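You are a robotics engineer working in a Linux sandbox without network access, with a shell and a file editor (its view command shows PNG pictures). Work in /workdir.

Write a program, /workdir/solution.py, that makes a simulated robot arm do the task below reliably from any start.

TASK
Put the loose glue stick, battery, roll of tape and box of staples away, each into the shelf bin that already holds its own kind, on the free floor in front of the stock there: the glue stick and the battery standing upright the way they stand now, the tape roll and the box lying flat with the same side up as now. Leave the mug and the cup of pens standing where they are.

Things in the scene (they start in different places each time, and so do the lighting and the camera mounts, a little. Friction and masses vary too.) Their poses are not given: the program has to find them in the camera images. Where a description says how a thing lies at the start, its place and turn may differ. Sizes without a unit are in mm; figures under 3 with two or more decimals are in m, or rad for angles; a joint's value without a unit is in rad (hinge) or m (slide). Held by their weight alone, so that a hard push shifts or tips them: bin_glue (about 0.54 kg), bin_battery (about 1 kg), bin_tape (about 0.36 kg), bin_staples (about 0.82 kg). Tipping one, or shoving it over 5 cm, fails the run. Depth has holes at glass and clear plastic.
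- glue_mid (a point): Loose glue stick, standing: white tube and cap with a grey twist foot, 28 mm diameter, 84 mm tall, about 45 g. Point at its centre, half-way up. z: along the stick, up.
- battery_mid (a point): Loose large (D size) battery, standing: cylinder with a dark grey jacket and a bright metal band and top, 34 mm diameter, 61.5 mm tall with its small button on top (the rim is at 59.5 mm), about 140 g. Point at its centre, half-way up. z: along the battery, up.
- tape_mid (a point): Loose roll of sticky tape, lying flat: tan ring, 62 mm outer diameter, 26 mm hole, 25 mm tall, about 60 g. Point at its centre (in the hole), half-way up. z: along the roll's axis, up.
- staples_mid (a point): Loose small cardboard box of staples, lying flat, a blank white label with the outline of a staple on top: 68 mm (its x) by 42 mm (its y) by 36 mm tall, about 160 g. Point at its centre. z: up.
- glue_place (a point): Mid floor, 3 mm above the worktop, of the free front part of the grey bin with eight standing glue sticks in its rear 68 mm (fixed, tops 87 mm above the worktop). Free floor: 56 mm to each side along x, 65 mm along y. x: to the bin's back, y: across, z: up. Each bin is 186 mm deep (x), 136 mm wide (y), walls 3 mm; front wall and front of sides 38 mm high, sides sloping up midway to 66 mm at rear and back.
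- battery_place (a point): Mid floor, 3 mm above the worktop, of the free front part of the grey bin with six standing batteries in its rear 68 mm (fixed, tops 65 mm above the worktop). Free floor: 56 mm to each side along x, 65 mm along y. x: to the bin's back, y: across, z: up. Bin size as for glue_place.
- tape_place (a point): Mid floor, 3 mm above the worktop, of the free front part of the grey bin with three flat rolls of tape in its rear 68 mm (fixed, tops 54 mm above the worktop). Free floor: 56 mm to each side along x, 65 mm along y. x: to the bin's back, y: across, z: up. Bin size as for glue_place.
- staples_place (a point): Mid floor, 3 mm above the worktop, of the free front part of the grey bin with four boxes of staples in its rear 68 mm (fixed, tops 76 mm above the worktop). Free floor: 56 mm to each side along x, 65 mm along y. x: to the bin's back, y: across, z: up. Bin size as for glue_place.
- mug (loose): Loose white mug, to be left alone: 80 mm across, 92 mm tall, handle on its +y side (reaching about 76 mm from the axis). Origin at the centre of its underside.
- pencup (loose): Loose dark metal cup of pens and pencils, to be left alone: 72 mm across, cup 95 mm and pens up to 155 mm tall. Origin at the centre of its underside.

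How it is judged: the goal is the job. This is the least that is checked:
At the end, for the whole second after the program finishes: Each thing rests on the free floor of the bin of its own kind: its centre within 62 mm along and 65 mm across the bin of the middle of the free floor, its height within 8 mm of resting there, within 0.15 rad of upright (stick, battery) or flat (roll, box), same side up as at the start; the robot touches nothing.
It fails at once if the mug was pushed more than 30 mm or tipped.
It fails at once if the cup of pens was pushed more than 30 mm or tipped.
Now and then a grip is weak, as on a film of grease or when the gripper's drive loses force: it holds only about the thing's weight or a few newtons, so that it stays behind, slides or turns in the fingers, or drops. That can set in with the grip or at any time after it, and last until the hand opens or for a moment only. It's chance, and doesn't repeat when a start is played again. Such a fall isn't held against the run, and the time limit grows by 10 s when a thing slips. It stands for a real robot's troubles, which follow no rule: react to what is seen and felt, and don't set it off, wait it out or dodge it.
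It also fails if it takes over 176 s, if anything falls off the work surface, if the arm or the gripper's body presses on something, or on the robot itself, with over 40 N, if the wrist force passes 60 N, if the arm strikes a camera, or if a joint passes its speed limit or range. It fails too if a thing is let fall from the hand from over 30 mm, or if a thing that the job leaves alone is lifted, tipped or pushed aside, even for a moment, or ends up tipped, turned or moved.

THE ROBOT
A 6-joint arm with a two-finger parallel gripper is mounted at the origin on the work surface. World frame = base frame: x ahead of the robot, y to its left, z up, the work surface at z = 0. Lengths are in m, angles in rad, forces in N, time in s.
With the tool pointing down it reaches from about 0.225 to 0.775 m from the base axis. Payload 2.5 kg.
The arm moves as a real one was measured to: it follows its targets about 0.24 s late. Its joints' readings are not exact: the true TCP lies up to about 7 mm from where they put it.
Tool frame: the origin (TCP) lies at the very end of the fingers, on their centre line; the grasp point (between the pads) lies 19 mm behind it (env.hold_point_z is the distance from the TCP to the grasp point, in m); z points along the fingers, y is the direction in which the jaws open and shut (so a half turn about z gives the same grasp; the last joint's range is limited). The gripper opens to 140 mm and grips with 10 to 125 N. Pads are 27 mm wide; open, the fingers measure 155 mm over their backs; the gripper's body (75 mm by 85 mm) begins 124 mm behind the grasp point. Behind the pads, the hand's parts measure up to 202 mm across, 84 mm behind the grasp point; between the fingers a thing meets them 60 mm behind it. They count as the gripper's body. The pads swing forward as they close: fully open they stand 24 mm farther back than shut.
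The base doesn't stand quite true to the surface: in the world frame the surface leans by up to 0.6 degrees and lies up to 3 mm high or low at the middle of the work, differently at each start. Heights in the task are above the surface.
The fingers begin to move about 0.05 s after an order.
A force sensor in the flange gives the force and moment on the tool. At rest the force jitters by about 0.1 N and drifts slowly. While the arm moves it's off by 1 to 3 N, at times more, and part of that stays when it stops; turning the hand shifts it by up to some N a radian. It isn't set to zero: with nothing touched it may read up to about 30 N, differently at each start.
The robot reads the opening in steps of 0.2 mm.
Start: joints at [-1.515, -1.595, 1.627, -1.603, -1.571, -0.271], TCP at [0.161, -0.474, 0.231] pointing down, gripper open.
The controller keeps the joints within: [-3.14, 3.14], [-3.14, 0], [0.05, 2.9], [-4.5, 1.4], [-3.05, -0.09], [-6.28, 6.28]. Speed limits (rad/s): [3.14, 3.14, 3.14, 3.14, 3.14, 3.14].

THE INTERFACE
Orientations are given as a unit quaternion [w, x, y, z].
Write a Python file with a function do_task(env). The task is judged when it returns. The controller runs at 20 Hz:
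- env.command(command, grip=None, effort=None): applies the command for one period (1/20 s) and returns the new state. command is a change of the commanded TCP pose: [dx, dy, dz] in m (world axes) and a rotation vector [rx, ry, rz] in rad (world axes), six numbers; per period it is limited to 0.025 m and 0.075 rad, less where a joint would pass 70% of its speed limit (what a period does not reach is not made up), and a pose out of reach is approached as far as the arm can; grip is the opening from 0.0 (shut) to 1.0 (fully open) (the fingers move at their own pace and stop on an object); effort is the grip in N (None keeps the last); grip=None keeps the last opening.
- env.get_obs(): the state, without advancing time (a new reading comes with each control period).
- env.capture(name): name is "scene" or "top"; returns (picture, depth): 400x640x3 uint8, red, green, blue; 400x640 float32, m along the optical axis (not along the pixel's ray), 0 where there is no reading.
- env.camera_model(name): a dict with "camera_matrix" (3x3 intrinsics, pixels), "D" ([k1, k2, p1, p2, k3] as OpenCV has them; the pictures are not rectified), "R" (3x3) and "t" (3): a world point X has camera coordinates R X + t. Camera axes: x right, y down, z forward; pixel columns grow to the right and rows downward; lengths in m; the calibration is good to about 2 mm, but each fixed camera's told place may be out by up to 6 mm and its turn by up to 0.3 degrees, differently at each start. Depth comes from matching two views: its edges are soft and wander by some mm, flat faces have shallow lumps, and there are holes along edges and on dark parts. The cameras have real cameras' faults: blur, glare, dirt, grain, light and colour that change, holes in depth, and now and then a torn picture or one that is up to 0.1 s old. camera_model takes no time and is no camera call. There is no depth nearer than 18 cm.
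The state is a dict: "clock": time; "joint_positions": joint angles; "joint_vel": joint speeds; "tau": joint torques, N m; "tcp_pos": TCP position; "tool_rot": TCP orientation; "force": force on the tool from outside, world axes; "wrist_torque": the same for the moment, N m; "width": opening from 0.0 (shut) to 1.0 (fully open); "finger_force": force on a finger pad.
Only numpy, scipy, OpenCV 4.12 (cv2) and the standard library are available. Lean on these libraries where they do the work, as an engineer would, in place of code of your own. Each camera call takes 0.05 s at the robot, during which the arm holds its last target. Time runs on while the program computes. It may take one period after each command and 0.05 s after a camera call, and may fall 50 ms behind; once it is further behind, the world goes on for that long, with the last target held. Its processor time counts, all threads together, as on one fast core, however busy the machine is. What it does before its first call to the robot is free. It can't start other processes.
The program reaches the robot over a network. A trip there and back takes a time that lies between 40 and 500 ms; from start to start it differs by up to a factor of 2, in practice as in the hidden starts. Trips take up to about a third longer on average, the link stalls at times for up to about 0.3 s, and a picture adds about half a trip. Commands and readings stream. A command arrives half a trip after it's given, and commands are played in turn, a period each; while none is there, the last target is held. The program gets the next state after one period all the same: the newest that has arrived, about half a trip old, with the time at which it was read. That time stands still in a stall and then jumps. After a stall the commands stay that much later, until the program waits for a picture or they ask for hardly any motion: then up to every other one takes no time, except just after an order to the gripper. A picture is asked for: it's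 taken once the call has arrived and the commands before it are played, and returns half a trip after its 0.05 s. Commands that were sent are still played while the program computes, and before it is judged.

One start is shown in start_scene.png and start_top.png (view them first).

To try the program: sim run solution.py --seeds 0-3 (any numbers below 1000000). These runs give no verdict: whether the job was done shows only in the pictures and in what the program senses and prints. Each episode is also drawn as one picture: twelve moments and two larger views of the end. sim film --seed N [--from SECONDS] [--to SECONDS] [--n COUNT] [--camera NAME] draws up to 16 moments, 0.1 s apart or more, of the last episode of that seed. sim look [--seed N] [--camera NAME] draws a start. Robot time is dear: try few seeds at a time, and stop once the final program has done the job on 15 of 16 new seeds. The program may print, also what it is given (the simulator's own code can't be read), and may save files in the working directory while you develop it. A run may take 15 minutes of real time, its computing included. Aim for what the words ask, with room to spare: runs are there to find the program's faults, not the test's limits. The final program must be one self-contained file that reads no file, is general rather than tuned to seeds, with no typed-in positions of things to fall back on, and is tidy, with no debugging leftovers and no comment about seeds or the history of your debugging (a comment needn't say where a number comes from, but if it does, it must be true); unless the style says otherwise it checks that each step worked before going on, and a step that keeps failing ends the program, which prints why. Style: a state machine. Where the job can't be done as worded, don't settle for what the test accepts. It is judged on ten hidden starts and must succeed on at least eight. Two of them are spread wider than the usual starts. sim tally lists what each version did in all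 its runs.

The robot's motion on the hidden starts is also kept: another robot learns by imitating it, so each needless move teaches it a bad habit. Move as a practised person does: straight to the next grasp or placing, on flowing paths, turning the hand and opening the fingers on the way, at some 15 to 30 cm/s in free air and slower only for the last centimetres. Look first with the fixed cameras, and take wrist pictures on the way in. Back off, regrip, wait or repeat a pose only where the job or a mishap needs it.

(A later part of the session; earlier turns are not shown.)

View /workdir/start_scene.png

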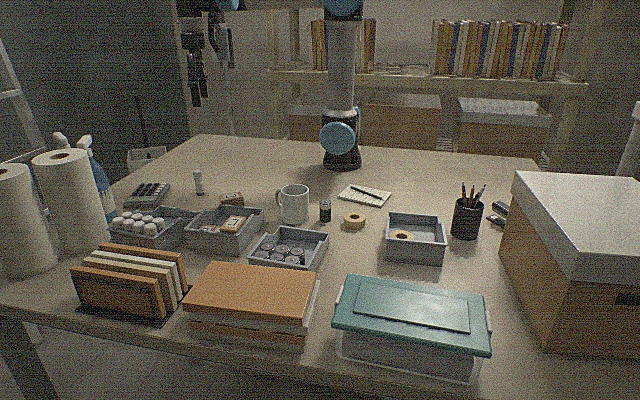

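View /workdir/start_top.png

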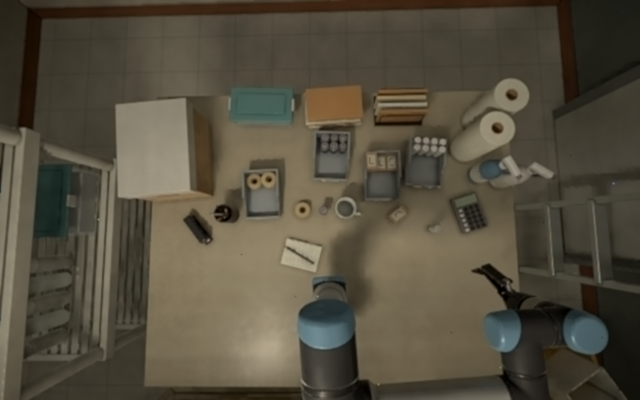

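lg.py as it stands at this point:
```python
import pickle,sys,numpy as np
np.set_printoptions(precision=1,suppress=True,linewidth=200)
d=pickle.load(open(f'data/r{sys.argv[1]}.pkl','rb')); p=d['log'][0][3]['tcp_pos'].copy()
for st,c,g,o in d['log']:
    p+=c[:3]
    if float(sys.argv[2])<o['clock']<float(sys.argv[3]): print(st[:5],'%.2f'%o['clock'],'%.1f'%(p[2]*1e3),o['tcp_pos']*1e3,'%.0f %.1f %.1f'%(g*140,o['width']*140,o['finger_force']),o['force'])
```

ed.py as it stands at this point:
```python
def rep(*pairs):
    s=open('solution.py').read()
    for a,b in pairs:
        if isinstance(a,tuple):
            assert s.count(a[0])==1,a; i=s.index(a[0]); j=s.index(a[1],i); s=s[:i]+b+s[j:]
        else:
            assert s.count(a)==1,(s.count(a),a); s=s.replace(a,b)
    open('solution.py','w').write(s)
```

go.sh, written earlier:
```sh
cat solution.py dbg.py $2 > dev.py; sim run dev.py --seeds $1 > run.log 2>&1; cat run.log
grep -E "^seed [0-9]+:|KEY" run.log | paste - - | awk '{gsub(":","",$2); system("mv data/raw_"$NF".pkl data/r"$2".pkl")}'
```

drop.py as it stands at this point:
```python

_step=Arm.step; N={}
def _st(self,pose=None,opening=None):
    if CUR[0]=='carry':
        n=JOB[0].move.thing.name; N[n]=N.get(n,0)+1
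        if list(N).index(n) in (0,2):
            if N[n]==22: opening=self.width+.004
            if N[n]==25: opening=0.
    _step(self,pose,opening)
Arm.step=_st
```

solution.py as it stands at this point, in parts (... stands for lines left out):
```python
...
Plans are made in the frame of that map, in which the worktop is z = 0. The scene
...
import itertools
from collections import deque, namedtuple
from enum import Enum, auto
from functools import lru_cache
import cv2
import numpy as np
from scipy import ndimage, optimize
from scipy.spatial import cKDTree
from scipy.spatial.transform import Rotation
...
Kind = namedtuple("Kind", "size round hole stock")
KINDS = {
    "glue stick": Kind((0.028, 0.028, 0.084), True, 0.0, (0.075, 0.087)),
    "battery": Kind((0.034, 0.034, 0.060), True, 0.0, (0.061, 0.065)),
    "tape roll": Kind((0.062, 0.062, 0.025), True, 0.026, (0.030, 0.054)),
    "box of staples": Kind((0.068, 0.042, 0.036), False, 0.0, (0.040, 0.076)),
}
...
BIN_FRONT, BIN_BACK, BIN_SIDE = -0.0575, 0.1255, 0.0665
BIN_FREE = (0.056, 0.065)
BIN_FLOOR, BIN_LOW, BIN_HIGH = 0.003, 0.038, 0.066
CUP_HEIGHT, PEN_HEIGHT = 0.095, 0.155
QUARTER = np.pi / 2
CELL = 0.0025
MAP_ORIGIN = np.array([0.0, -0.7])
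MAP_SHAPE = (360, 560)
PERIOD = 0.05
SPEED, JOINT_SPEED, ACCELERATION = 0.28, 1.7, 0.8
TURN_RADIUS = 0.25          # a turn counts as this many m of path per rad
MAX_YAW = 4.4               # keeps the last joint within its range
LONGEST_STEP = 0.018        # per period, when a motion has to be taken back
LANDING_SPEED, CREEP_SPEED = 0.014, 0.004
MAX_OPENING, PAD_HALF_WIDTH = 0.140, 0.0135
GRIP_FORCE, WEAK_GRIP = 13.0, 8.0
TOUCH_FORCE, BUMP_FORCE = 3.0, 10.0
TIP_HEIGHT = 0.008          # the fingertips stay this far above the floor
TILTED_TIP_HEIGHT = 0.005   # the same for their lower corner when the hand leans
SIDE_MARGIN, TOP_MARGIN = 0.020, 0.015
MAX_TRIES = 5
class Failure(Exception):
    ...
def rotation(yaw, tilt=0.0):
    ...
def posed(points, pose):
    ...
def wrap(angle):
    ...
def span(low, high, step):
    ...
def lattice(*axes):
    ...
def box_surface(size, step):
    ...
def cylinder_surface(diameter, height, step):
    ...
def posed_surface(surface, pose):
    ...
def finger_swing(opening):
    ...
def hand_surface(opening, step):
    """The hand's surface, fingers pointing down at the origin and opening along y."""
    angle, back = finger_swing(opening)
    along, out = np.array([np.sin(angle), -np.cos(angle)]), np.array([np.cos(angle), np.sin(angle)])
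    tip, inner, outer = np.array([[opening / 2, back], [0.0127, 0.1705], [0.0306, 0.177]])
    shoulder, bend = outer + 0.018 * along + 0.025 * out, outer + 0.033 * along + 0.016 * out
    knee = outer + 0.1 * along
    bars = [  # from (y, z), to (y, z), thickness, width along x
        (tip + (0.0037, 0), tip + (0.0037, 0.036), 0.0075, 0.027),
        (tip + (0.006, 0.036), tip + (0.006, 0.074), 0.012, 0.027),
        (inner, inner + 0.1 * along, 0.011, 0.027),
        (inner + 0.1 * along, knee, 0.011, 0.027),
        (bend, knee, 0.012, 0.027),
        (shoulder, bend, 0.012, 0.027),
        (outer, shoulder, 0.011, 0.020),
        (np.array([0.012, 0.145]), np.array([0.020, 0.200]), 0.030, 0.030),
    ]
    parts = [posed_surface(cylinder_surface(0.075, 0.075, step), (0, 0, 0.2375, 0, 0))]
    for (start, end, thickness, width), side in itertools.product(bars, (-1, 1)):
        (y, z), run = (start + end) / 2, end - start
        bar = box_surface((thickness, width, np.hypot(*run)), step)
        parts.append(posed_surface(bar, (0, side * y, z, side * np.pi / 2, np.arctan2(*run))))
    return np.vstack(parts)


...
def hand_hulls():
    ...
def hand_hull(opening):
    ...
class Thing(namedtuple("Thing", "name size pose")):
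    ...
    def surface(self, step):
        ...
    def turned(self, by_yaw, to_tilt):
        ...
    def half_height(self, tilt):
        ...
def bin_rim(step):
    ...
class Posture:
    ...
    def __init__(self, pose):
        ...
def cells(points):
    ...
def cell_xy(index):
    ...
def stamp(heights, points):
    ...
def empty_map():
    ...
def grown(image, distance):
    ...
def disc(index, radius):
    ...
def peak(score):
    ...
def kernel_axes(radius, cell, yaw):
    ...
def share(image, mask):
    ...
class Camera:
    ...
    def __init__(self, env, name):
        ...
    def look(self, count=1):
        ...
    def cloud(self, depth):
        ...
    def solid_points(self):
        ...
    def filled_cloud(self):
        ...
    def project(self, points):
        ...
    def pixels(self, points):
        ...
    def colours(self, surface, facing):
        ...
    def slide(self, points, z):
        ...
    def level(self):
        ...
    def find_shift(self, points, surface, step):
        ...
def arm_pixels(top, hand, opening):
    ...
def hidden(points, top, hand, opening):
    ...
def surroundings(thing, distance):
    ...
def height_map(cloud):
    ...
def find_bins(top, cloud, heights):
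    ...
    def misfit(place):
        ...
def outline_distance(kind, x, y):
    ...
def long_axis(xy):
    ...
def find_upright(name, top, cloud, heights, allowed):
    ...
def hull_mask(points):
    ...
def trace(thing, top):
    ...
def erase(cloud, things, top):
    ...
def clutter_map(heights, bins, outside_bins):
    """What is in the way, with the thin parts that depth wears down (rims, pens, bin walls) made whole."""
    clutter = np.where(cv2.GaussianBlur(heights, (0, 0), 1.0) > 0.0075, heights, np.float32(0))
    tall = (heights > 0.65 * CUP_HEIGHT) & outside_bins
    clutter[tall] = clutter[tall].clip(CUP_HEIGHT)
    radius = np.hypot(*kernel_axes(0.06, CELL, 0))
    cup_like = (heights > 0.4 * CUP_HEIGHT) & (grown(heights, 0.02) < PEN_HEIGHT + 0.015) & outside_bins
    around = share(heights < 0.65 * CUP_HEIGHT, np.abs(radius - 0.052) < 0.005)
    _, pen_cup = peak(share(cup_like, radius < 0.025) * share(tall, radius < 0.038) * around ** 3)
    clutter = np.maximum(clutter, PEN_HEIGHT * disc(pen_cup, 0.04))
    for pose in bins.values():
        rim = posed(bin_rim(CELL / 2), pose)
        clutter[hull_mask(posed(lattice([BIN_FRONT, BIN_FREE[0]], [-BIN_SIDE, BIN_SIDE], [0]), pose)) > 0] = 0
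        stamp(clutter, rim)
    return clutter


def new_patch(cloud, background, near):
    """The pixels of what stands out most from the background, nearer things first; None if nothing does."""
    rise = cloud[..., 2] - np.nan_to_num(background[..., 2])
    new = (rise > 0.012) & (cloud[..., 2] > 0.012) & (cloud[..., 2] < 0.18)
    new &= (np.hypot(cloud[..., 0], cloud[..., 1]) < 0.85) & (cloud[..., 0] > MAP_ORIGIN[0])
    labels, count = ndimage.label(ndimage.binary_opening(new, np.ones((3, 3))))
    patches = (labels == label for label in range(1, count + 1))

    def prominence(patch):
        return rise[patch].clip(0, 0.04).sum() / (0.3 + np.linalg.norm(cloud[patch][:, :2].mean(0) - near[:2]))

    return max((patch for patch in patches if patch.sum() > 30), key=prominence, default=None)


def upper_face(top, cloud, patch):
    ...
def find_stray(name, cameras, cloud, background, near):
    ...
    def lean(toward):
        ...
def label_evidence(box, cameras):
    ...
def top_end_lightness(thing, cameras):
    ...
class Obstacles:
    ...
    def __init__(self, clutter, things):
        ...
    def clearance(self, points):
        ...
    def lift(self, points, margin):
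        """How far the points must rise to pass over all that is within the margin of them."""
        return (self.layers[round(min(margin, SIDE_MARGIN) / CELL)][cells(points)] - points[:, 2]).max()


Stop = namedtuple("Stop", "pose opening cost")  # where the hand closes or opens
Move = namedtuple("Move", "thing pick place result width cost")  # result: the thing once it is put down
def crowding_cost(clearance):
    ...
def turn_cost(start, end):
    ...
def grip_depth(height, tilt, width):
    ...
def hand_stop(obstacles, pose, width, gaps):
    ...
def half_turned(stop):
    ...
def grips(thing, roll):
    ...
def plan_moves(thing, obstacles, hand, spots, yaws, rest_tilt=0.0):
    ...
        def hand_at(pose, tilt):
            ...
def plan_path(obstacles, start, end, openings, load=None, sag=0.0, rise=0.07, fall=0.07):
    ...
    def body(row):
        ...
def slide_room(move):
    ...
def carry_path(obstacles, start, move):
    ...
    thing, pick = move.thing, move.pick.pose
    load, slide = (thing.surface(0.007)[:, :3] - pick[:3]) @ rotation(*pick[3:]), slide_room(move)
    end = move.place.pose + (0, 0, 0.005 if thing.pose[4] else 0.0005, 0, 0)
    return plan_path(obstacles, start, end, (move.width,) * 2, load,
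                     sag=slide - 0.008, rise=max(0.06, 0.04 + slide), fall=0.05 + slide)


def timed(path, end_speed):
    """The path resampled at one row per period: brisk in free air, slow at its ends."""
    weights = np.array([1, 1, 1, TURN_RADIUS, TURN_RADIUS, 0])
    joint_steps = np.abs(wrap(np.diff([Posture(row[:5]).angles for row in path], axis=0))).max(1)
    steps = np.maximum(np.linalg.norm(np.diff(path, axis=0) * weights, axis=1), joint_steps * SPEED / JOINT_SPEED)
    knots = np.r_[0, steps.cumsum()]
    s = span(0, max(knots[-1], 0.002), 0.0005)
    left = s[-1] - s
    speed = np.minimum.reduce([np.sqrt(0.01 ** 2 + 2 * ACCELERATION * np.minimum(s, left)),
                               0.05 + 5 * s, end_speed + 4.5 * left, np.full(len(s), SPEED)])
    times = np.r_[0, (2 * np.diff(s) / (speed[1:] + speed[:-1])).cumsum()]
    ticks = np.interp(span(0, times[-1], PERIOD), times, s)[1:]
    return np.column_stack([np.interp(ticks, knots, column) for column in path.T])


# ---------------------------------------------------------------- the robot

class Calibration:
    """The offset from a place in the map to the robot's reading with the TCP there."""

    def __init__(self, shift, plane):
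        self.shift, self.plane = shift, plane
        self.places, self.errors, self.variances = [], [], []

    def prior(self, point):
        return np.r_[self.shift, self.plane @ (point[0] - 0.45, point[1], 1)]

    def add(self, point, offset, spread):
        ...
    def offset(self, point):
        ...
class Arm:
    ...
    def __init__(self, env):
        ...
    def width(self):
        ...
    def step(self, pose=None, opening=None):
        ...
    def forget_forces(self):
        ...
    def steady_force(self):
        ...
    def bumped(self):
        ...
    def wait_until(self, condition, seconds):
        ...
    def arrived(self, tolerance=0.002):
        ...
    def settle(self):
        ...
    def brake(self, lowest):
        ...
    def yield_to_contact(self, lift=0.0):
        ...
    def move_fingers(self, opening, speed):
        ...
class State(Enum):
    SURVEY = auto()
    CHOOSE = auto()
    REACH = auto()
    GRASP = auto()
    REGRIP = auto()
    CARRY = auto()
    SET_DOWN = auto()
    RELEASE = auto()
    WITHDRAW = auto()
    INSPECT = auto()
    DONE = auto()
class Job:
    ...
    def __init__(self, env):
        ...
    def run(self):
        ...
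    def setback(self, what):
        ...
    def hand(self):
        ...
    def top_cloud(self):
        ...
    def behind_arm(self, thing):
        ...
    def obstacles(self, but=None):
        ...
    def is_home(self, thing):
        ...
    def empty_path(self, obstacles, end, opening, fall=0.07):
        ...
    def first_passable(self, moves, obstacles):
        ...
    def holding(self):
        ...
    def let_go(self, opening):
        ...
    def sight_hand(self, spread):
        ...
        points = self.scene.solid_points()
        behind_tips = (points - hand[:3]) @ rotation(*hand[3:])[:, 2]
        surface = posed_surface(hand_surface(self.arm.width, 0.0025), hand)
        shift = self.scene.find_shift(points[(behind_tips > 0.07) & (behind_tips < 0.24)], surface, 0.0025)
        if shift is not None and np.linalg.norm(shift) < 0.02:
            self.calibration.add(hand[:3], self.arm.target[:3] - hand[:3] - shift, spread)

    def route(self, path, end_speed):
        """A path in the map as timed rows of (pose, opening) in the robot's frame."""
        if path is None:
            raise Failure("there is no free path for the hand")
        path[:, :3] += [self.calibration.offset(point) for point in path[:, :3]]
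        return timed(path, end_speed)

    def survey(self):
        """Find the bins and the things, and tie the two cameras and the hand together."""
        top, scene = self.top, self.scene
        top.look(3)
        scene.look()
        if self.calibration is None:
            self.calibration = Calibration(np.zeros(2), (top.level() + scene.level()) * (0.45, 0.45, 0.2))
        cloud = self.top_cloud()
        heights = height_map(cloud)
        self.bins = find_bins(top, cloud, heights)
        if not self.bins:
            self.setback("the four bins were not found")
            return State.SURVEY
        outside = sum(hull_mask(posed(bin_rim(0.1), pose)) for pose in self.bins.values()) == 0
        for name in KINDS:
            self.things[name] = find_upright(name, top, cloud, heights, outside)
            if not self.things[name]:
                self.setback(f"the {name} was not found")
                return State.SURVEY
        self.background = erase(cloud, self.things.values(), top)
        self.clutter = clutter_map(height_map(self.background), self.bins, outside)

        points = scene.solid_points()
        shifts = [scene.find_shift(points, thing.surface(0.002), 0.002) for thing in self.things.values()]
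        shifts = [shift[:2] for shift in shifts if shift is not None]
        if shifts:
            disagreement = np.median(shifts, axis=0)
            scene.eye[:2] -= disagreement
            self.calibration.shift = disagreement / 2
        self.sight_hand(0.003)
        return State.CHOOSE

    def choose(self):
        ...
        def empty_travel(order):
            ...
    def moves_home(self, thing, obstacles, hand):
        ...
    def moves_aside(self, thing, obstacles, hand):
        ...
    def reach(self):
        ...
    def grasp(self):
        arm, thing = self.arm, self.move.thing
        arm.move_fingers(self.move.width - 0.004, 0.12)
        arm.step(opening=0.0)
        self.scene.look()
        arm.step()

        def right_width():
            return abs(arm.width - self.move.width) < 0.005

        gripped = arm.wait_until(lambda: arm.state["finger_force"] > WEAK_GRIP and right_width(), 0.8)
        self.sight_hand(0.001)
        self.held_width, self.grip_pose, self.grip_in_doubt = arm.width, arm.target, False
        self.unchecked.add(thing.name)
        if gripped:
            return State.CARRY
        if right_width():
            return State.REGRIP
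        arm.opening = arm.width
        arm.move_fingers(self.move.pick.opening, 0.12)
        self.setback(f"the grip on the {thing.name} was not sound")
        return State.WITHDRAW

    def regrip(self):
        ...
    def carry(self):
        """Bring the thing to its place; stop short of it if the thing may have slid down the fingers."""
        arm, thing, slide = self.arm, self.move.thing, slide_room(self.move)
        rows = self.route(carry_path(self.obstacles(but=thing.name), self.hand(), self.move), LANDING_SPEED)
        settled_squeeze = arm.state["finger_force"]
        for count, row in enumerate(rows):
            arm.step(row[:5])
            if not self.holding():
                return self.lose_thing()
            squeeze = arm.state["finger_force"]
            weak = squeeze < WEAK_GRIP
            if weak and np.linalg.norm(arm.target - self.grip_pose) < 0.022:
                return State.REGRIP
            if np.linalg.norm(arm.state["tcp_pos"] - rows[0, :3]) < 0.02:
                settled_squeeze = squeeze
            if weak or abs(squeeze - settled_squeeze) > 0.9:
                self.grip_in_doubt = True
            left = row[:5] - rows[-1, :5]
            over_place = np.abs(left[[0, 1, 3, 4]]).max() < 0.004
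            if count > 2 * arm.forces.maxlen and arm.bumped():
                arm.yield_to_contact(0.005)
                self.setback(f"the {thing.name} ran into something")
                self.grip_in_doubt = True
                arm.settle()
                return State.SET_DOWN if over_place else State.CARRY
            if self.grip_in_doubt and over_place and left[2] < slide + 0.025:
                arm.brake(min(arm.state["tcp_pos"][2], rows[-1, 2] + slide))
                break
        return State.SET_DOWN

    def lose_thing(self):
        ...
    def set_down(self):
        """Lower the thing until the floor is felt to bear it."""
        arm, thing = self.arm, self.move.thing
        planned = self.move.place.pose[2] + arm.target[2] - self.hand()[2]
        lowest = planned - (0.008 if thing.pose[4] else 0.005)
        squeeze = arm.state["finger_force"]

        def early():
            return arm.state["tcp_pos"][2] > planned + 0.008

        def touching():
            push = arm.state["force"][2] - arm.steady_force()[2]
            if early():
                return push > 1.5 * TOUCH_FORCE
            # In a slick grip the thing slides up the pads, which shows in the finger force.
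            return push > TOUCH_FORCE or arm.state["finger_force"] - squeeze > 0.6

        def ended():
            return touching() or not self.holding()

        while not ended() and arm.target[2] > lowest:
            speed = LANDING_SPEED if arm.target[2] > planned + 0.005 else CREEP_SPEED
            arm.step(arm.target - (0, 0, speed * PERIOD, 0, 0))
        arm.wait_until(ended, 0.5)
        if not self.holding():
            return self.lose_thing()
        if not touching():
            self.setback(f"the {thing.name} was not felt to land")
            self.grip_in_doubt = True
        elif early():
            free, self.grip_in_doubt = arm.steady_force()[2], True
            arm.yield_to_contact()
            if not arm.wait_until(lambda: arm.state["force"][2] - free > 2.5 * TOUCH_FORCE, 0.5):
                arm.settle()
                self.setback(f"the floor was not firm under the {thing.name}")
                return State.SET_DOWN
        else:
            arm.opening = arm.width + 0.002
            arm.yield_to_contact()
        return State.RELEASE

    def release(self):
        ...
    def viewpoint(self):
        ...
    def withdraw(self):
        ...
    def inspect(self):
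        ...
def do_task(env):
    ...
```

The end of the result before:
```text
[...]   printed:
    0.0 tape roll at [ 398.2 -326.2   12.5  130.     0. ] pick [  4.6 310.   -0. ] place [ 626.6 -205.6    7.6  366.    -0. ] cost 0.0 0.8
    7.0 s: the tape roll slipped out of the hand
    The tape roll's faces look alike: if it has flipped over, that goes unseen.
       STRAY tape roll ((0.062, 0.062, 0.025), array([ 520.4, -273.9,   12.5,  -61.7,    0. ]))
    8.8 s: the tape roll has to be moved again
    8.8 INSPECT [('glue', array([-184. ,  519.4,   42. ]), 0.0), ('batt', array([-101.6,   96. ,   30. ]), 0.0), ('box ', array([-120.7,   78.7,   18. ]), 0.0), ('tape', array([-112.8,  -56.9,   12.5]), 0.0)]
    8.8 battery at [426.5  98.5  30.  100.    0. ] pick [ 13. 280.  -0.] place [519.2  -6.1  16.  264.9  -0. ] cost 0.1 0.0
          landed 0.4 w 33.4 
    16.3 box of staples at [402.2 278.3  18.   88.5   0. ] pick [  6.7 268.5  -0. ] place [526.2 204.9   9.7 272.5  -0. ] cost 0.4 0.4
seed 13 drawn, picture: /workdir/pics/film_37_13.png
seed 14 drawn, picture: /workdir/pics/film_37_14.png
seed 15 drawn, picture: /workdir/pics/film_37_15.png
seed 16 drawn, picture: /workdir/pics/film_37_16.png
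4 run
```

```bash
cd /workdir; grep -A22 "^seed 16:" run.log | tail -12; tail -12 run.log; sim film --seed 16 --from 20.2 --to 21.1 --n 8; python3 lg.py 13 42 44.4 | awk '{print $1,$2,$3,$(NF-5),$(NF-4),$(NF-3)}' | paste - - - -
```

View /workdir/pics/film_37_16.png

```text
            6.77 carry z 103 w 32.1>23.8 F 0.0
            6.82 carry z 102 w 23.8>11.2 F 0.0
            6.88 carry z 100 w 11.2>0.2 F 0.0
            6.95 carry z 97 w 0.2>0.0 F 0.0
    7.0 s: the tape roll slipped out of the hand
    The tape roll's faces look alike: if it has flipped over, that goes unseen.
       STRAY tape roll ((0.062, 0.062, 0.025), array([ 520.4, -273.9,   12.5,  -61.7,    0. ]))
    8.8 s: the tape roll has to be moved again
    8.8 INSPECT [('glue', array([-184. ,  519.4,   42. ]), 0.0), ('batt', array([-101.6,   96. ,   30. ]), 0.0), ('box ', array([-120.7,   78.7,   18. ]), 0.0), ('tape', array([-112.8,  -56.9,   12.5]), 0.0)]
    8.8 battery at [426.5  98.5  30.  100.    0. ] pick [ 13. 280.  -0.] place [519.2  -6.1  16.  264.9  -0. ] cost 0.1 0.0
          sight [ 1.   4.3 -0.6] innov [-0.5  1.1 -0.2]
          landed 0.4 w 33.4 
    8.8 battery at [426.5  98.5  30.  100.    0. ] pick [ 13. 280.  -0.] place [519.2  -6.1  16.  264.9  -0. ] cost 0.1 0.0
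          sight [ 1.   4.3 -0.6] innov [-0.5  1.1 -0.2]
          landed 0.4 w 33.4 
    16.3 box of staples at [402.2 278.3  18.   88.5   0. ] pick [  6.7 268.5  -0. ] place [526.2 204.9   9.7 272.5  -0. ] cost 0.4 0.4
          sight [ 2.6  4.7 -2.5] innov [ 1.2  0.2 -1.1]
            20.82 carry z 72 w 41.4>45.3 F 0.1
            20.98 carry z 46 w 45.3>31.4 F 0.0
seed 13 drawn, picture: /workdir/pics/film_37_13.png
seed 14 drawn, picture: /workdir/pics/film_37_14.png
seed 15 drawn, picture: /workdir/pics/film_37_15.png
seed 16 drawn, picture: /workdir/pics/film_37_16.png
4 run
picture: /workdir/pics/part_1_16.png
carry 42.05 5.5 68.5 13.5 [	carry 42.08 9.6 68.5 13.5 [	carry 42.16 14.9 0 68.5 13.5	carry 42.20 21.6 68.5 13.5 [
carry 42.26 30.2 68.5 13.2 [	carry 42.31 41.3 68.5 13.4 [	carry 42.34 54.7 68.5 13.4 [	carry 42.39 68.5 68.5 13.4 [
carry 42.45 82.4 68.5 13.4 [	carry 42.51 96.1 68.5 13.4 [	carry 42.55 108.8 68.5 13.4 [	carry 42.59 117.2 68.5 13.4 [
carry 42.65 120.5 13.4 [ 1.	carry 42.69 120.3 68.5 13.4 [	carry 42.75 117.9 0 68.5 13.4	carry 42.79 114.6 0 68.5 13.4
carry 42.85 110.9 68.5 13.4 [	carry 42.91 106.2 13.4 [ 0.5	carry 42.95 99.9 68.5 13.4 [	carry 43.00 91.8 68.5 13.4 [
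carry 43.05 81.5 0 68.5 13.4	carry 43.10 69.3 68.5 13.4 [	carry 43.15 56.4 68.5 13.4 [	carry 43.18 45.4 68.5 13.4 [
carry 43.25 36.6 68.5 13.4 [	carry 43.30 29.6 68.5 13.4 [	carry 43.35 24.0 22.0 [ 2.3	carry 43.41 36.7 67.3 22.0 [
carry 43.45 36.7 67.3 22.0 [	carry 43.49 36.7 67.3 22.0 [	carry 43.55 36.7 67.3 22.0 [	carry 43.60 36.7 67.3 22.0 [
set_d 43.65 36.0 67.3 22.0 [	set_d 43.70 35.3 67.3 22.0 [	set_d 43.74 34.6 67.3 22.0 [	set_d 43.79 33.9 67.3 21.9 [
set_d 43.84 33.2 67.3 21.9 [	set_d 43.90 32.5 67.3 21.9 [	set_d 43.94 31.8 67.3 21.9 [	set_d 44.00 31.1 67.3 21.9 [
set_d 44.05 30.4 67.3 21.9 [	set_d 44.09 29.7 67.3 21.9 [	set_d 44.14 29.0 21.9 [ 2.2	set_d 44.18 28.3 21.9 [ 2.3
set_d 44.26 27.6 67.3 21.9 [	set_d 44.30 26.9 67.3 21.9 [	set_d 44.36 26.2 67.3 21.9 [
```

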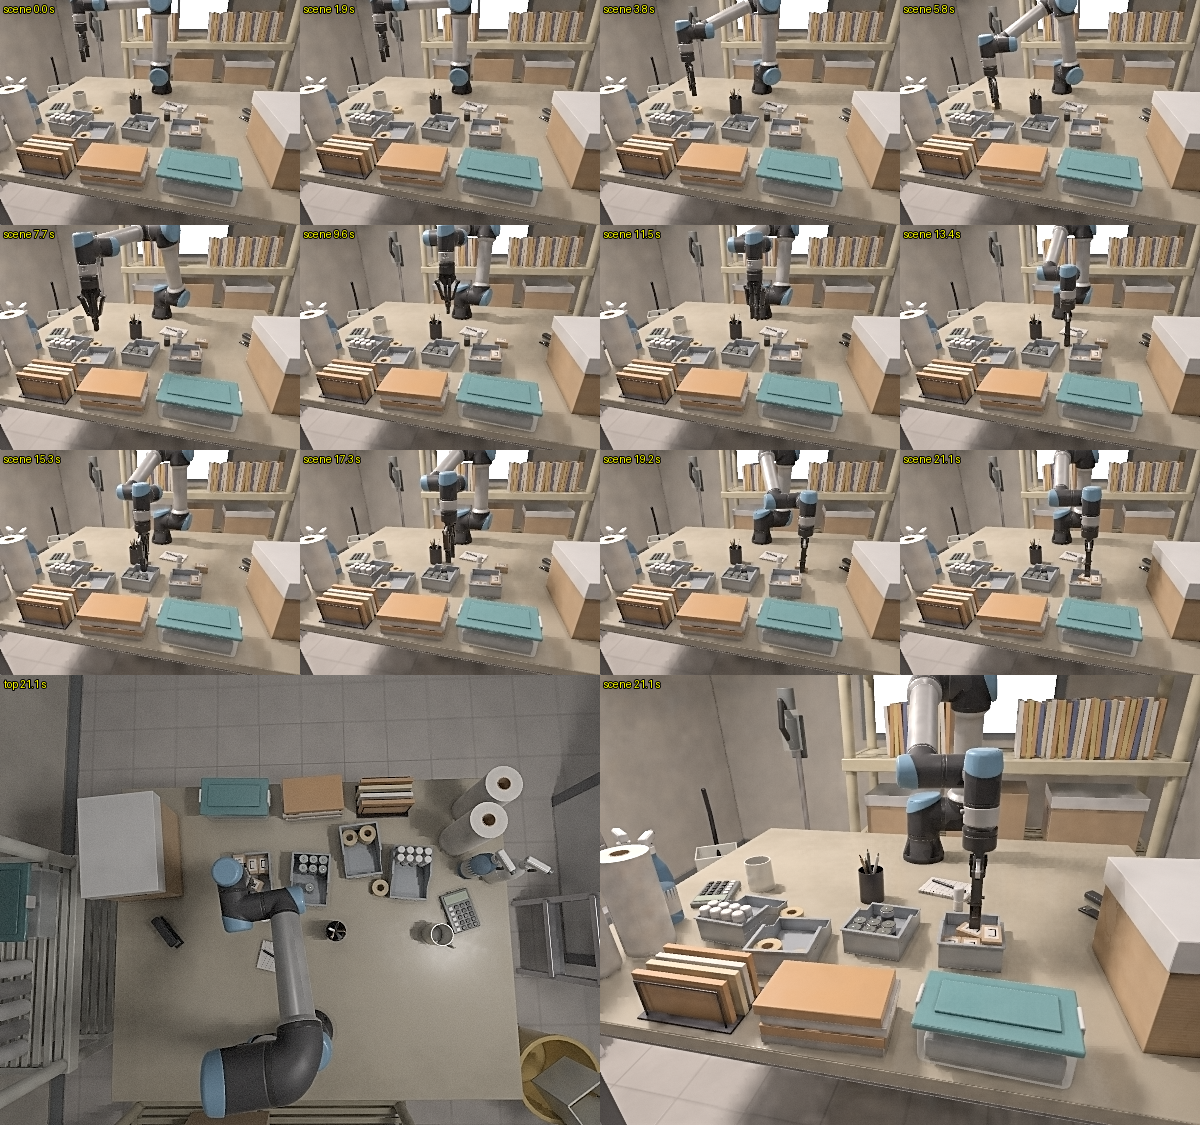

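```bash
cd /workdir; python3 - <<'E'
from ed import rep
rep(('def timed(path, end_speed):','def timed(path, end_speed, easing):'),
('slow at its ends."""','slow at its ends.\n\n    Near the end the speed is end_speed plus easing times the distance left.\n    """'),
('end_speed + 4.5 * left','end_speed + easing * left'),
('def route(self, path, end_speed):','def route(self, path, end_speed, easing=4.5):'),('return timed(path, end_speed)','return timed(path, end_speed, easing)'),
('self.move), LANDING_SPEED)','self.move), LANDING_SPEED, 3.0)'),
('''        arm, thing, slide = self.arm, self.move.thing, slide_room(self.move)
''','''        arm, thing = self.arm, self.move.thing
        stop_short = slide_room(self.move) + 0.02
'''),
('left[2] < slide + 0.025:','left[2] < stop_short + 0.02:'),('rows[-1, 2] + slide))','rows[-1, 2] + stop_short))'),
('''    for pose in bins.values():
        rim = posed(bin_rim(CELL / 2), pose)
''','''    walls = stamp(empty_map(), np.vstack([posed(bin_rim(CELL / 2), pose) for pose in bins.values()]))
    soft_edges = outside_bins & (grown(walls, CELL) == 0) & (clutter < grown(walls, 0.0125))
    clutter[soft_edges] = 0
    for pose in bins.values():
'''),
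('''        stamp(clutter, rim)
    return clutter
''','''    return np.maximum(clutter, walls)
'''),
('''    new &= (np.hypot(cloud[..., 0], cloud[..., 1]) < 0.85) & (cloud[..., 0] > MAP_ORIGIN[0])
''','''    radius = np.hypot(cloud[..., 0], cloud[..., 1])
    new &= (radius > 0.18) & (radius < 0.85) & (cloud[..., 0] > MAP_ORIGIN[0])
'''),
('''            self.calibration = Calibration(np.zeros(2), (top.level() + scene.level()) * (0.45, 0.45, 0.2))
''','''            # Part of the worktop's seen slope, and most of its seen height, is the cameras' own error.
            self.calibration = Calibration((top.level() + scene.level()) / 2 * (0.9, 0.9, 0.4))
'''),
('''    def __init__(self, shift, plane):
        self.shift, self.plane = shift, plane''','''    def __init__(self, plane):
        self.shift, self.plane = np.zeros(2), plane'''),
('side * np.pi / 2','side * QUARTER'),
("within the margin of them","within the margin of them"))
E
awk 'length>120{print FILENAME":"FNR}' solution.py; wc -l solution.py; bash go.sh 16 drop.py | grep -vE "sight| w .*>"; bash go.sh 11 lay2.py | grep -vE "sight| w .*>"
sed -i 's/list(N).index(n) in (0,2)/n in ("glue stick","battery")/; s/==22/==28/; s/==25/==31/' drop.py;  bash go.sh 17-19 drop.py | grep -vE "sight| w .*>"
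```

```text
1288 solution.py
seed 16: ran (51.42 s, 1.78 s of it while the program computed)
  peaks (forces smoothed over 0.04 s; joint_speed as a share of its limit): {'wrist_N': 17.99, 'joint_speed': 0.39}
  printed:
    0.0 tape roll at [ 398.5 -325.7   12.5  130.     0. ] pick [  4.6 310.   -0. ] place [ 626.9 -205.7    7.6  365.7   -0. ] cost 0.0 0.8
    6.9 s: the tape roll slipped out of the hand
    The tape roll's faces look alike: if it has flipped over, that goes unseen.
       STRAY tape roll ((0.062, 0.062, 0.025), array([ 520.7, -275.8,   12.5,   94.7,    0. ]))
    8.8 s: the tape roll has to be moved again
    8.8 INSPECT [('glue', array([-180. ,  520.7,   42. ]), 0.0), ('batt', array([-101.4,   97.3,   30. ]), 0.0), ('box ', array([-120.9,   78.7,   18. ]), 0.0), ('tape', array([-112.6,  -59.2,   12.5]), 0.0)]
    8.8 tape roll at [ 520.7 -275.8   12.5  174.7    0. ] pick [  4.6 354.7  -0. ] place [ 626.9 -205.7    7.6  365.7   -0. ] cost 0.8 0.8
          landed 39.1 w 65.3 DOUBT
    16.8 INSPECT [('glue', array([-180.1,  520.1,   42. ]), 0.0), ('batt', array([-102.9,   96.7,   30. ]), 0.0), ('box ', array([-121.2,   78.8,   18. ]), 0.0), ('tape', array([-2.5,  8.4, 12.5]), 0.0)]
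    16.8 battery at [425.1  99.5  30.  140.    0. ] pick [ 13. 320.  -0.] place [520.2  -4.8  16.  355.6  -0. ] cost 0.0 0.0
          landed -0.9 w 33.4 
    24.3 box of staples at [401.8 278.7  18.   89.3   0. ] pick [  6.7 269.3  -0. ] place [526.4 205.5   9.7 272.6  -0. ] cost 0.1 0.1
    29.9 s: the box of staples slipped out of the hand
          landed 58.0 w 41.9 DOUBT
       STRAY box of staples ((0.042, 0.068, 0.036), array([ 739. , -296.6,   62.8,  184.7,   90. ]))
    31.4 s: the box of staples has to be moved again
    31.4 INSPECT [('glue', array([-180.1,  520.1,   42. ]), 0.0), ('batt', array([ 2.9, -1.4, 30. ]), 0.0), ('tape', array([-2.8, 10.1, 12.5]), 0.0), ('box ', array([ 189.5, -511.3,   62.8]), 1.57)]
    31.4 box of staples at [ 739.  -296.6   62.8  184.7   90. ] pick [ 49.  274.7   0. ] place [ 375.  -300.     7.2  315.     0. ] cost 0.1 0.0
    38.0 s: the grip on the box of staples was not sound
       STRAY box of staples ((0.042, 0.068, 0.036), array([ 743.5, -258.3,   54.7,  178.7,    0. ]))
    40.1 s: the box of staples has to be moved again
    40.1 INSPECT [('glue', array([-180.5,  519.9,   42. ]), 0.0), ('batt', array([ 3. , -0.8, 30. ]), 0.0), ('tape', array([-3.2, 10.3, 12.5]), 0.0), ('box ', array([ 195.7, -473.3,   54.7]), 0.0)]
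    40.1 glue stick at [409.6 160.5  42.   90.    0. ] pick [ 25. 270.  -0.] place [ 533.6 -375.8   28.   263.9   -0. ] cost 0.0 0.0
          landed -1.7 w 27.5 
    Stopped: there is no room for the hand to move the box of staples.
    KEY 94325
seed 16 drawn, picture: /workdir/pics/film_38_16.png
1 run
seed 11: ran (82.73 s, 1.91 s of it while the program computed)
  peaks (forces smoothed over 0.04 s; joint_speed as a share of its limit): {'wrist_N': 27.22, 'joint_speed': 0.53}
  printed:
    LAY box of staples inbin False [ 433.4 -122.    34.   -92.9   90. ]
          landed -1.1 w 41.7 
       STRAY box of staples ((0.068, 0.042, 0.036), array([ 431.9, -116.5,   34. ,  268.5,   90. ]))
    13.9 s: the box of staples has to be moved again
    13.9 INSPECT [('glue', array([-192.4, -597.4,   42. ]), 0.0), ('batt', array([-270.2,  -34.5,   30. ]), 0.0), ('tape', array([-210.3,  520.6,   12.5]), 0.0), ('box ', array([-152.9, -204.6,   34. ]), 1.57)]
    13.9 box of staples at [ 431.9 -116.5   34.   268.5   90. ] pick [ 29.8 448.5 -60.2] place [597.7  81.2  13.6 177.5  29.8] cost 0.4 0.0
    26.3 s: the box of staples was not felt to land
          landed -8.0 w 41.7 DOUBT
    28.4 INSPECT [('glue', array([-192.7, -597.2,   42. ]), 0.0), ('batt', array([-270.4,  -36.2,   30. ]), 0.0), ('tape', array([-210.3,  520.6,   12.5]), 0.0), ('box ', array([-3.1,  6.9, 18. ]), 0.0)]
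    LAY tape roll inbin True [ 575.5  341.1   34.  -170.3   90. ]
          landed -3.7 w 60.5 
       STRAY tape roll ((0.062, 0.062, 0.025), array([577.2, 349.8,  32.8, 194.9,  90. ]))
    39.4 s: the tape roll has to be moved again
    39.4 INSPECT [('glue', array([-191.8, -597.5,   42. ]), 0.0), ('batt', array([-270.2,  -36. ,   30. ]), 0.0), ('box ', array([-2.1,  6.7, 18. ]), 0.0), ('tape', array([ -8.9, 470.9,  32.8]), 1.57)]
    39.4 tape roll at [577.2 349.8  32.8 194.9  90. ] pick [ 15.8 194.9   0. ] place [364. 375.  14. 180.   0.] cost 4.2 0.0
          landed -0.7 w 62.3 
       STRAY tape roll ((0.062, 0.062, 0.025), array([376.4, 375.4,  31. , 177. ,  90. ]))
    50.4 s: the tape roll has to be moved again
    50.4 INSPECT [('glue', array([-193.4, -597.5,   42. ]), 0.0), ('batt', array([-271.4,  -36.2,   30. ]), 0.0), ('box ', array([-2.7,  8.1, 18. ]), 0.0), ('tape', array([-205.9,  517.3,   31. ]), 1.57)]
    50.4 tape roll at [376.4 375.4  31.  177.   90. ] pick [ 29.8 177.   50.1] place [ 636.3 -117.5   14.1    6.   -39.9] cost 0.0 0.4
          landed -1.6 w 61.8 
    63.0 battery at [ 335.9 -320.7   30.    30.     0. ] pick [13. 30.  0.] place [ 607.6 -286.9   16.    -0.5    0. ] cost 0.0 0.0
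          landed -0.3 w 33.4 
    70.5 glue stick at [ 358.7 -260.3   42.     0.     0. ] pick [25.  0.  0.] place [554.3 336.4  28.   -0.2   0. ] cost 0.0 0.0
          landed 3.6 w 27.5 
    80.2 INSPECT [('glue', array([ 2.9,  3.9, 42. ]), 0.0), ('batt', array([ 2.8,  4.7, 30. ]), 0.0), ('box ', array([-2.4,  7.6, 18. ]), 0.0), ('tape', array([-0.7,  3.3, 12.5]), 0.0)]
    All four things are in their bins.
    KEY 45656
seed 11 drawn, picture: /workdir/pics/film_39_11.png
1 run
seed 17: stopped at 53.33 s: the force at the wrist passed 60 N (53.33 s, 2.27 s of it while the program computed)
  peaks (forces smoothed over 0.04 s; joint_speed as a share of its limit): {'wrist_N': 61.65, 'joint_speed': 0.49}
  printed:
    0.0 battery at [ 333.7 -412.1   30.   100.     0. ] pick [ 13. 280.  -0.] place [598.   52.6  16.  272.8  -0. ] cost 0.0 0.0
    6.3 s: the battery slipped out of the hand
       light [0.78, 0.0]
       STRAY battery ((0.034, 0.034, 0.06), array([ 442.2, -204.1,   17. ,   65.3,   90. ]))
    7.7 s: the battery has to be moved again
    7.7 INSPECT [('glue', array([-178.1, -264. ,   42. ]), 0.0), ('tape', array([-139.2,  419. ,   12.5]), 0.0), ('box ', array([-82.5, 196.8,  18. ]), 0.0), ('batt', array([-168. , -248.9,   17. ]), 1.57)]
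    7.7 battery at [ 442.2 -204.1   17.    65.3   90. ] pick [  7.3 245.4  -0. ] place [ 300.  -400.     7.3  225.    -0. ] cost 3.4 0.0
          landed 0.3 w 33.4 
       light [0.31, 0.0]
       STRAY battery ((0.034, 0.034, 0.06), array([ 299.8, -399.7,   17. ,   45.5,   90. ]))
    18.1 s: the battery has to be moved again
    18.1 INSPECT [('glue', array([-178.9, -263.4,   42. ]), 0.0), ('tape', array([-139.4,  418.6,   12.5]), 0.0), ('box ', array([-81.8, 195.8,  18. ]), 0.0), ('batt', array([-319.7, -437.4,   17. ]), 1.57)]
    18.1 battery at [ 299.8 -399.7   17.    45.5   90. ] pick [11.2 45.5 30.1] place [597.6  61.8  29.6 272.8 -59.9] cost 0.1 4.6
          landed 13.8 w 33.0 DOUBT
    31.2 INSPECT [('glue', array([-178.9, -263.4,   42. ]), 0.0), ('tape', array([-139.4,  418.6,   12.5]), 0.0), ('box ', array([-81.4, 197.6,  18. ]), 0.0), ('batt', array([ 8.2, 23.4, 30. ]), 0.0)]
    31.2 glue stick at [417.6 -23.5  42.   90.    0. ] pick [ 25. 270.  -0.] place [607.2 232.3  28.  267.7  -0. ] cost 0.0 0.0
    36.4 s: the glue stick slipped out of the hand
          landed 111.9 w 27.5 DOUBT
       light [0.39, 0.0]
       STRAY glue stick ((0.028, 0.028, 0.084), array([ 619. ,  141.4,   14. , -175.4,   90. ]))
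    37.8 s: the glue stick has to be moved again
    37.8 INSPECT [('tape', array([-139.4,  418.6,   12.5]), 0.0), ('box ', array([-82. , 196.8,  18. ]), 0.0), ('batt', array([ 8. , 22.9, 30. ]), 0.0), ('glue', array([ 15.5, -90.4,  14. ]), 1.57)]
    37.8 glue stick at [ 619.   141.4   14.  -175.4   90. ] pick [   7.6 -175.4    0. ] place [432.8 142.2   7.6 135.    0. ] cost 3.4 0.0
    41.7 s: the hand was stopped on its way to the glue stick
       light [0.28, 0.0]
       STRAY glue stick ((0.028, 0.028, 0.084), array([ 619.4,  144.6,   14. , -174.1,   90. ]))
    43.3 s: the glue stick has to be moved again
    43.3 INSPECT [('tape', array([-139.4,  418.6,   12.5]), 0.0), ('box ', array([-82.9, 195.6,  18. ]), 0.0), ('batt', array([ 9.4, 22.6, 30. ]), 0.0), ('glue', array([ 15.7, -87.2,  14. ]), 1.57)]
    43.3 glue stick at [ 619.4  144.6   14.  -174.1   90. ] pick [  11.4 -174.1   30.1] place [609.8 232.2  43.5  -2.4 -59.9] cost 4.6 0.0
    48.2 s: the grip on the glue stick was not sound
       light [0.13, 0.11]
       STRAY glue stick ((0.028, 0.028, 0.084), array([739.5,  80.7,  46.1,  94.5,  90. ]))
    50.0 s: the glue stick has to be moved again
    50.0 INSPECT [('tape', array([-139.4,  418.6,   12.5]), 0.0), ('box ', array([-81.8, 197.8,  18. ]), 0.0), ('batt', array([17.3, 30. , 30. ]), 0.0), ('glue', array([ 138.4, -146. ,   46.1]), 1.57)]
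    50.0 glue stick at [739.5  80.7  46.1  94.5  90. ] pick [ 33.1 184.5   0. ] place [436.  75.   1. 180.   0.] cost 0.4 0.0
seed 18: stopped at 28.76 s: the force at the wrist passed 60 N (28.76 s, 1.39 s of it while the program computed)
  peaks (forces smoothed over 0.04 s; joint_speed as a share of its limit): {'wrist_N': 61.98, 'joint_speed': 0.27}
  printed:
    0.0 battery at [ 382.4 -271.4   30.    90.     0. ] pick [ 13. 270.  -0.] place [ 627.1 -312.3   16.   266.9   -0. ] cost 0.0 0.0
    7.3 s: the battery slipped out of the hand
          landed 75.7 w 33.4 DOUBT
       light [-0.5, 0.0]
       STRAY battery ((0.034, 0.034, 0.06), array([ 643.5, -285.5,   18.6,  355.3,   90. ]))
    9.1 s: the battery has to be moved again
    9.1 INSPECT [('glue', array([-211.5,   55.1,   42. ]), 0.0), ('tape', array([-59.7, 158.5,  12.5]), 0.0), ('box ', array([ -50.4, -583. ,   18. ]), 0.0), ('batt', array([15. , 27.6, 18.6]), 1.57)]
    9.1 battery at [ 643.5 -285.5   18.6  355.3   90. ] pick [  8.9 355.3   0. ] place [ 439.  -325.     7.3    0.     0. ] cost 5.4 0.0
    13.4 s: the hand was stopped on its way to the battery
       light [-0.49, 0.0]
       STRAY battery ((0.034, 0.034, 0.06), array([ 641.9, -282.5,   18.6,  350.9,   90. ]))
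    15.2 s: the battery has to be moved again
    15.2 INSPECT [('glue', array([-211. ,   54.4,   42. ]), 0.0), ('tape', array([-60.4, 158.9,  12.5]), 0.0), ('box ', array([ -50.4, -583. ,   18. ]), 0.0), ('batt', array([13.2, 30.6, 18.6]), 1.57)]
    15.2 box of staples at [ 497.7 -193.8   18.   157.9    0. ] pick [  6.7 337.9  -0. ] place [580.6 385.5   9.7 356.8  -0. ] cost 0.0 0.0
          landed -2.6 w 41.9 
    24.1 glue stick at [419.7 265.3  42.    0.    0. ] pick [25.  0.  0.] place [628.3 202.3  28.   -2.4   0. ] cost 0.0 0.0
seed 19: ran (43.98 s, 1.74 s of it while the program computed)
  peaks (forces smoothed over 0.04 s; joint_speed as a share of its limit): {'wrist_N': 25.37, 'joint_speed': 0.36}
  printed:
    0.0 tape roll at [ 485.  -413.4   12.5  110.     0. ] pick [  4.6 290.   -0. ] place [522.3 131.5   7.6 364.4  -0. ] cost 0.0 0.8
    5.3 s: the grip on the tape roll was weak
          landed 6.0 w 59.8 DOUBT
    13.8 INSPECT [('glue', array([-186.5,  561.4,   42. ]), 0.0), ('batt', array([-163.9, -478.1,   30. ]), 0.0), ('tape', array([-2.7,  5.2, 12.5]), 0.0), ('box ', array([-153.8, -264.7,   18. ]), 0.0)]
    13.8 glue stick at [459.5 264.9  42.    0.    0. ] pick [25.  0.  0.] place [ 648.3 -295.7   28.     0.2    0. ] cost 0.0 0.0
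    19.0 s: the glue stick slipped out of the hand
       STRAY glue stick ((0.028, 0.028, 0.084), array([490.5,  88.8,  44.1,  49.2,   0. ]))
    20.1 s: the glue stick has to be moved again
    20.1 INSPECT [('batt', array([-163.9, -478.1,   30. ]), 0.0), ('tape', array([-4.7,  3.6, 12.5]), 0.0), ('box ', array([-153.8, -264.7,   18. ]), 0.0), ('glue', array([-156.2,  385.1,   44.1]), 0.0)]
    20.1 battery at [ 442.2 -107.    30.     0.     0. ] pick [13.  0.  0.] place [604.  371.9  16.    0.2   0. ] cost 0.0 0.0
    25.4 s: the battery slipped out of the hand
       light [0.0, 0.0]
       STRAY battery ((0.034, 0.034, 0.06), array([521.5,  85.4,  41.6, 150.4, 140.8]))
    26.8 s: the battery has to be moved again
       light [-0.43, -0.36]
       STRAY glue stick ((0.028, 0.028, 0.084), array([556.2, 166. ,  15.5, 266.6,  90. ]))
    26.8 s: the glue stick has to be moved again
    26.8 INSPECT [('tape', array([-17.2,  13.6,  12.5]), 0.0), ('box ', array([-153.5, -265.6,   18. ]), 0.0), ('batt', array([ -83.8, -286.1,   41.6]), 2.46), ('glue', array([-90.1, 462.1,  15.5]), 1.57)]
    26.8 battery at [521.5  85.4  41.6 150.4 140.8] pick [ 36.8 330.4 -10. ] place [425.  -46.8  13.3 270.   40.7] cost 4.6 0.0
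    32.0 s: the grip on the battery was not sound
       light [0.55, 0.0]
       STRAY battery ((0.034, 0.034, 0.06), array([551.9,  93.9,  11.4, 168.2,  90. ]))
    33.6 s: the battery has to be moved again
    33.6 INSPECT [('tape', array([-17.2,  13.6,  12.5]), 0.0), ('box ', array([-153.1, -265. ,   18. ]), 0.0), ('glue', array([-90.1, 462.1,  15.5]), 1.57), ('batt', array([ -53.3, -277.7,   11.4]), 1.57)]
    33.6 box of staples at [ 450.8 -323.2   18.  -138.3    0. ] pick [ 6.7 41.7 -0. ] place [595.  -53.3   9.7 361.9  -0. ] cost 0.0 0.0
          landed -0.4 w 42.1 
    Stopped: there is no room for the hand to move the glue stick.
    KEY 9320
seed 17 drawn, picture: /workdir/pics/film_42_17.png
seed 18 drawn, picture: /workdir/pics/film_42_18.png
seed 19 drawn, picture: /workdir/pics/film_42_19.png
3 run
```

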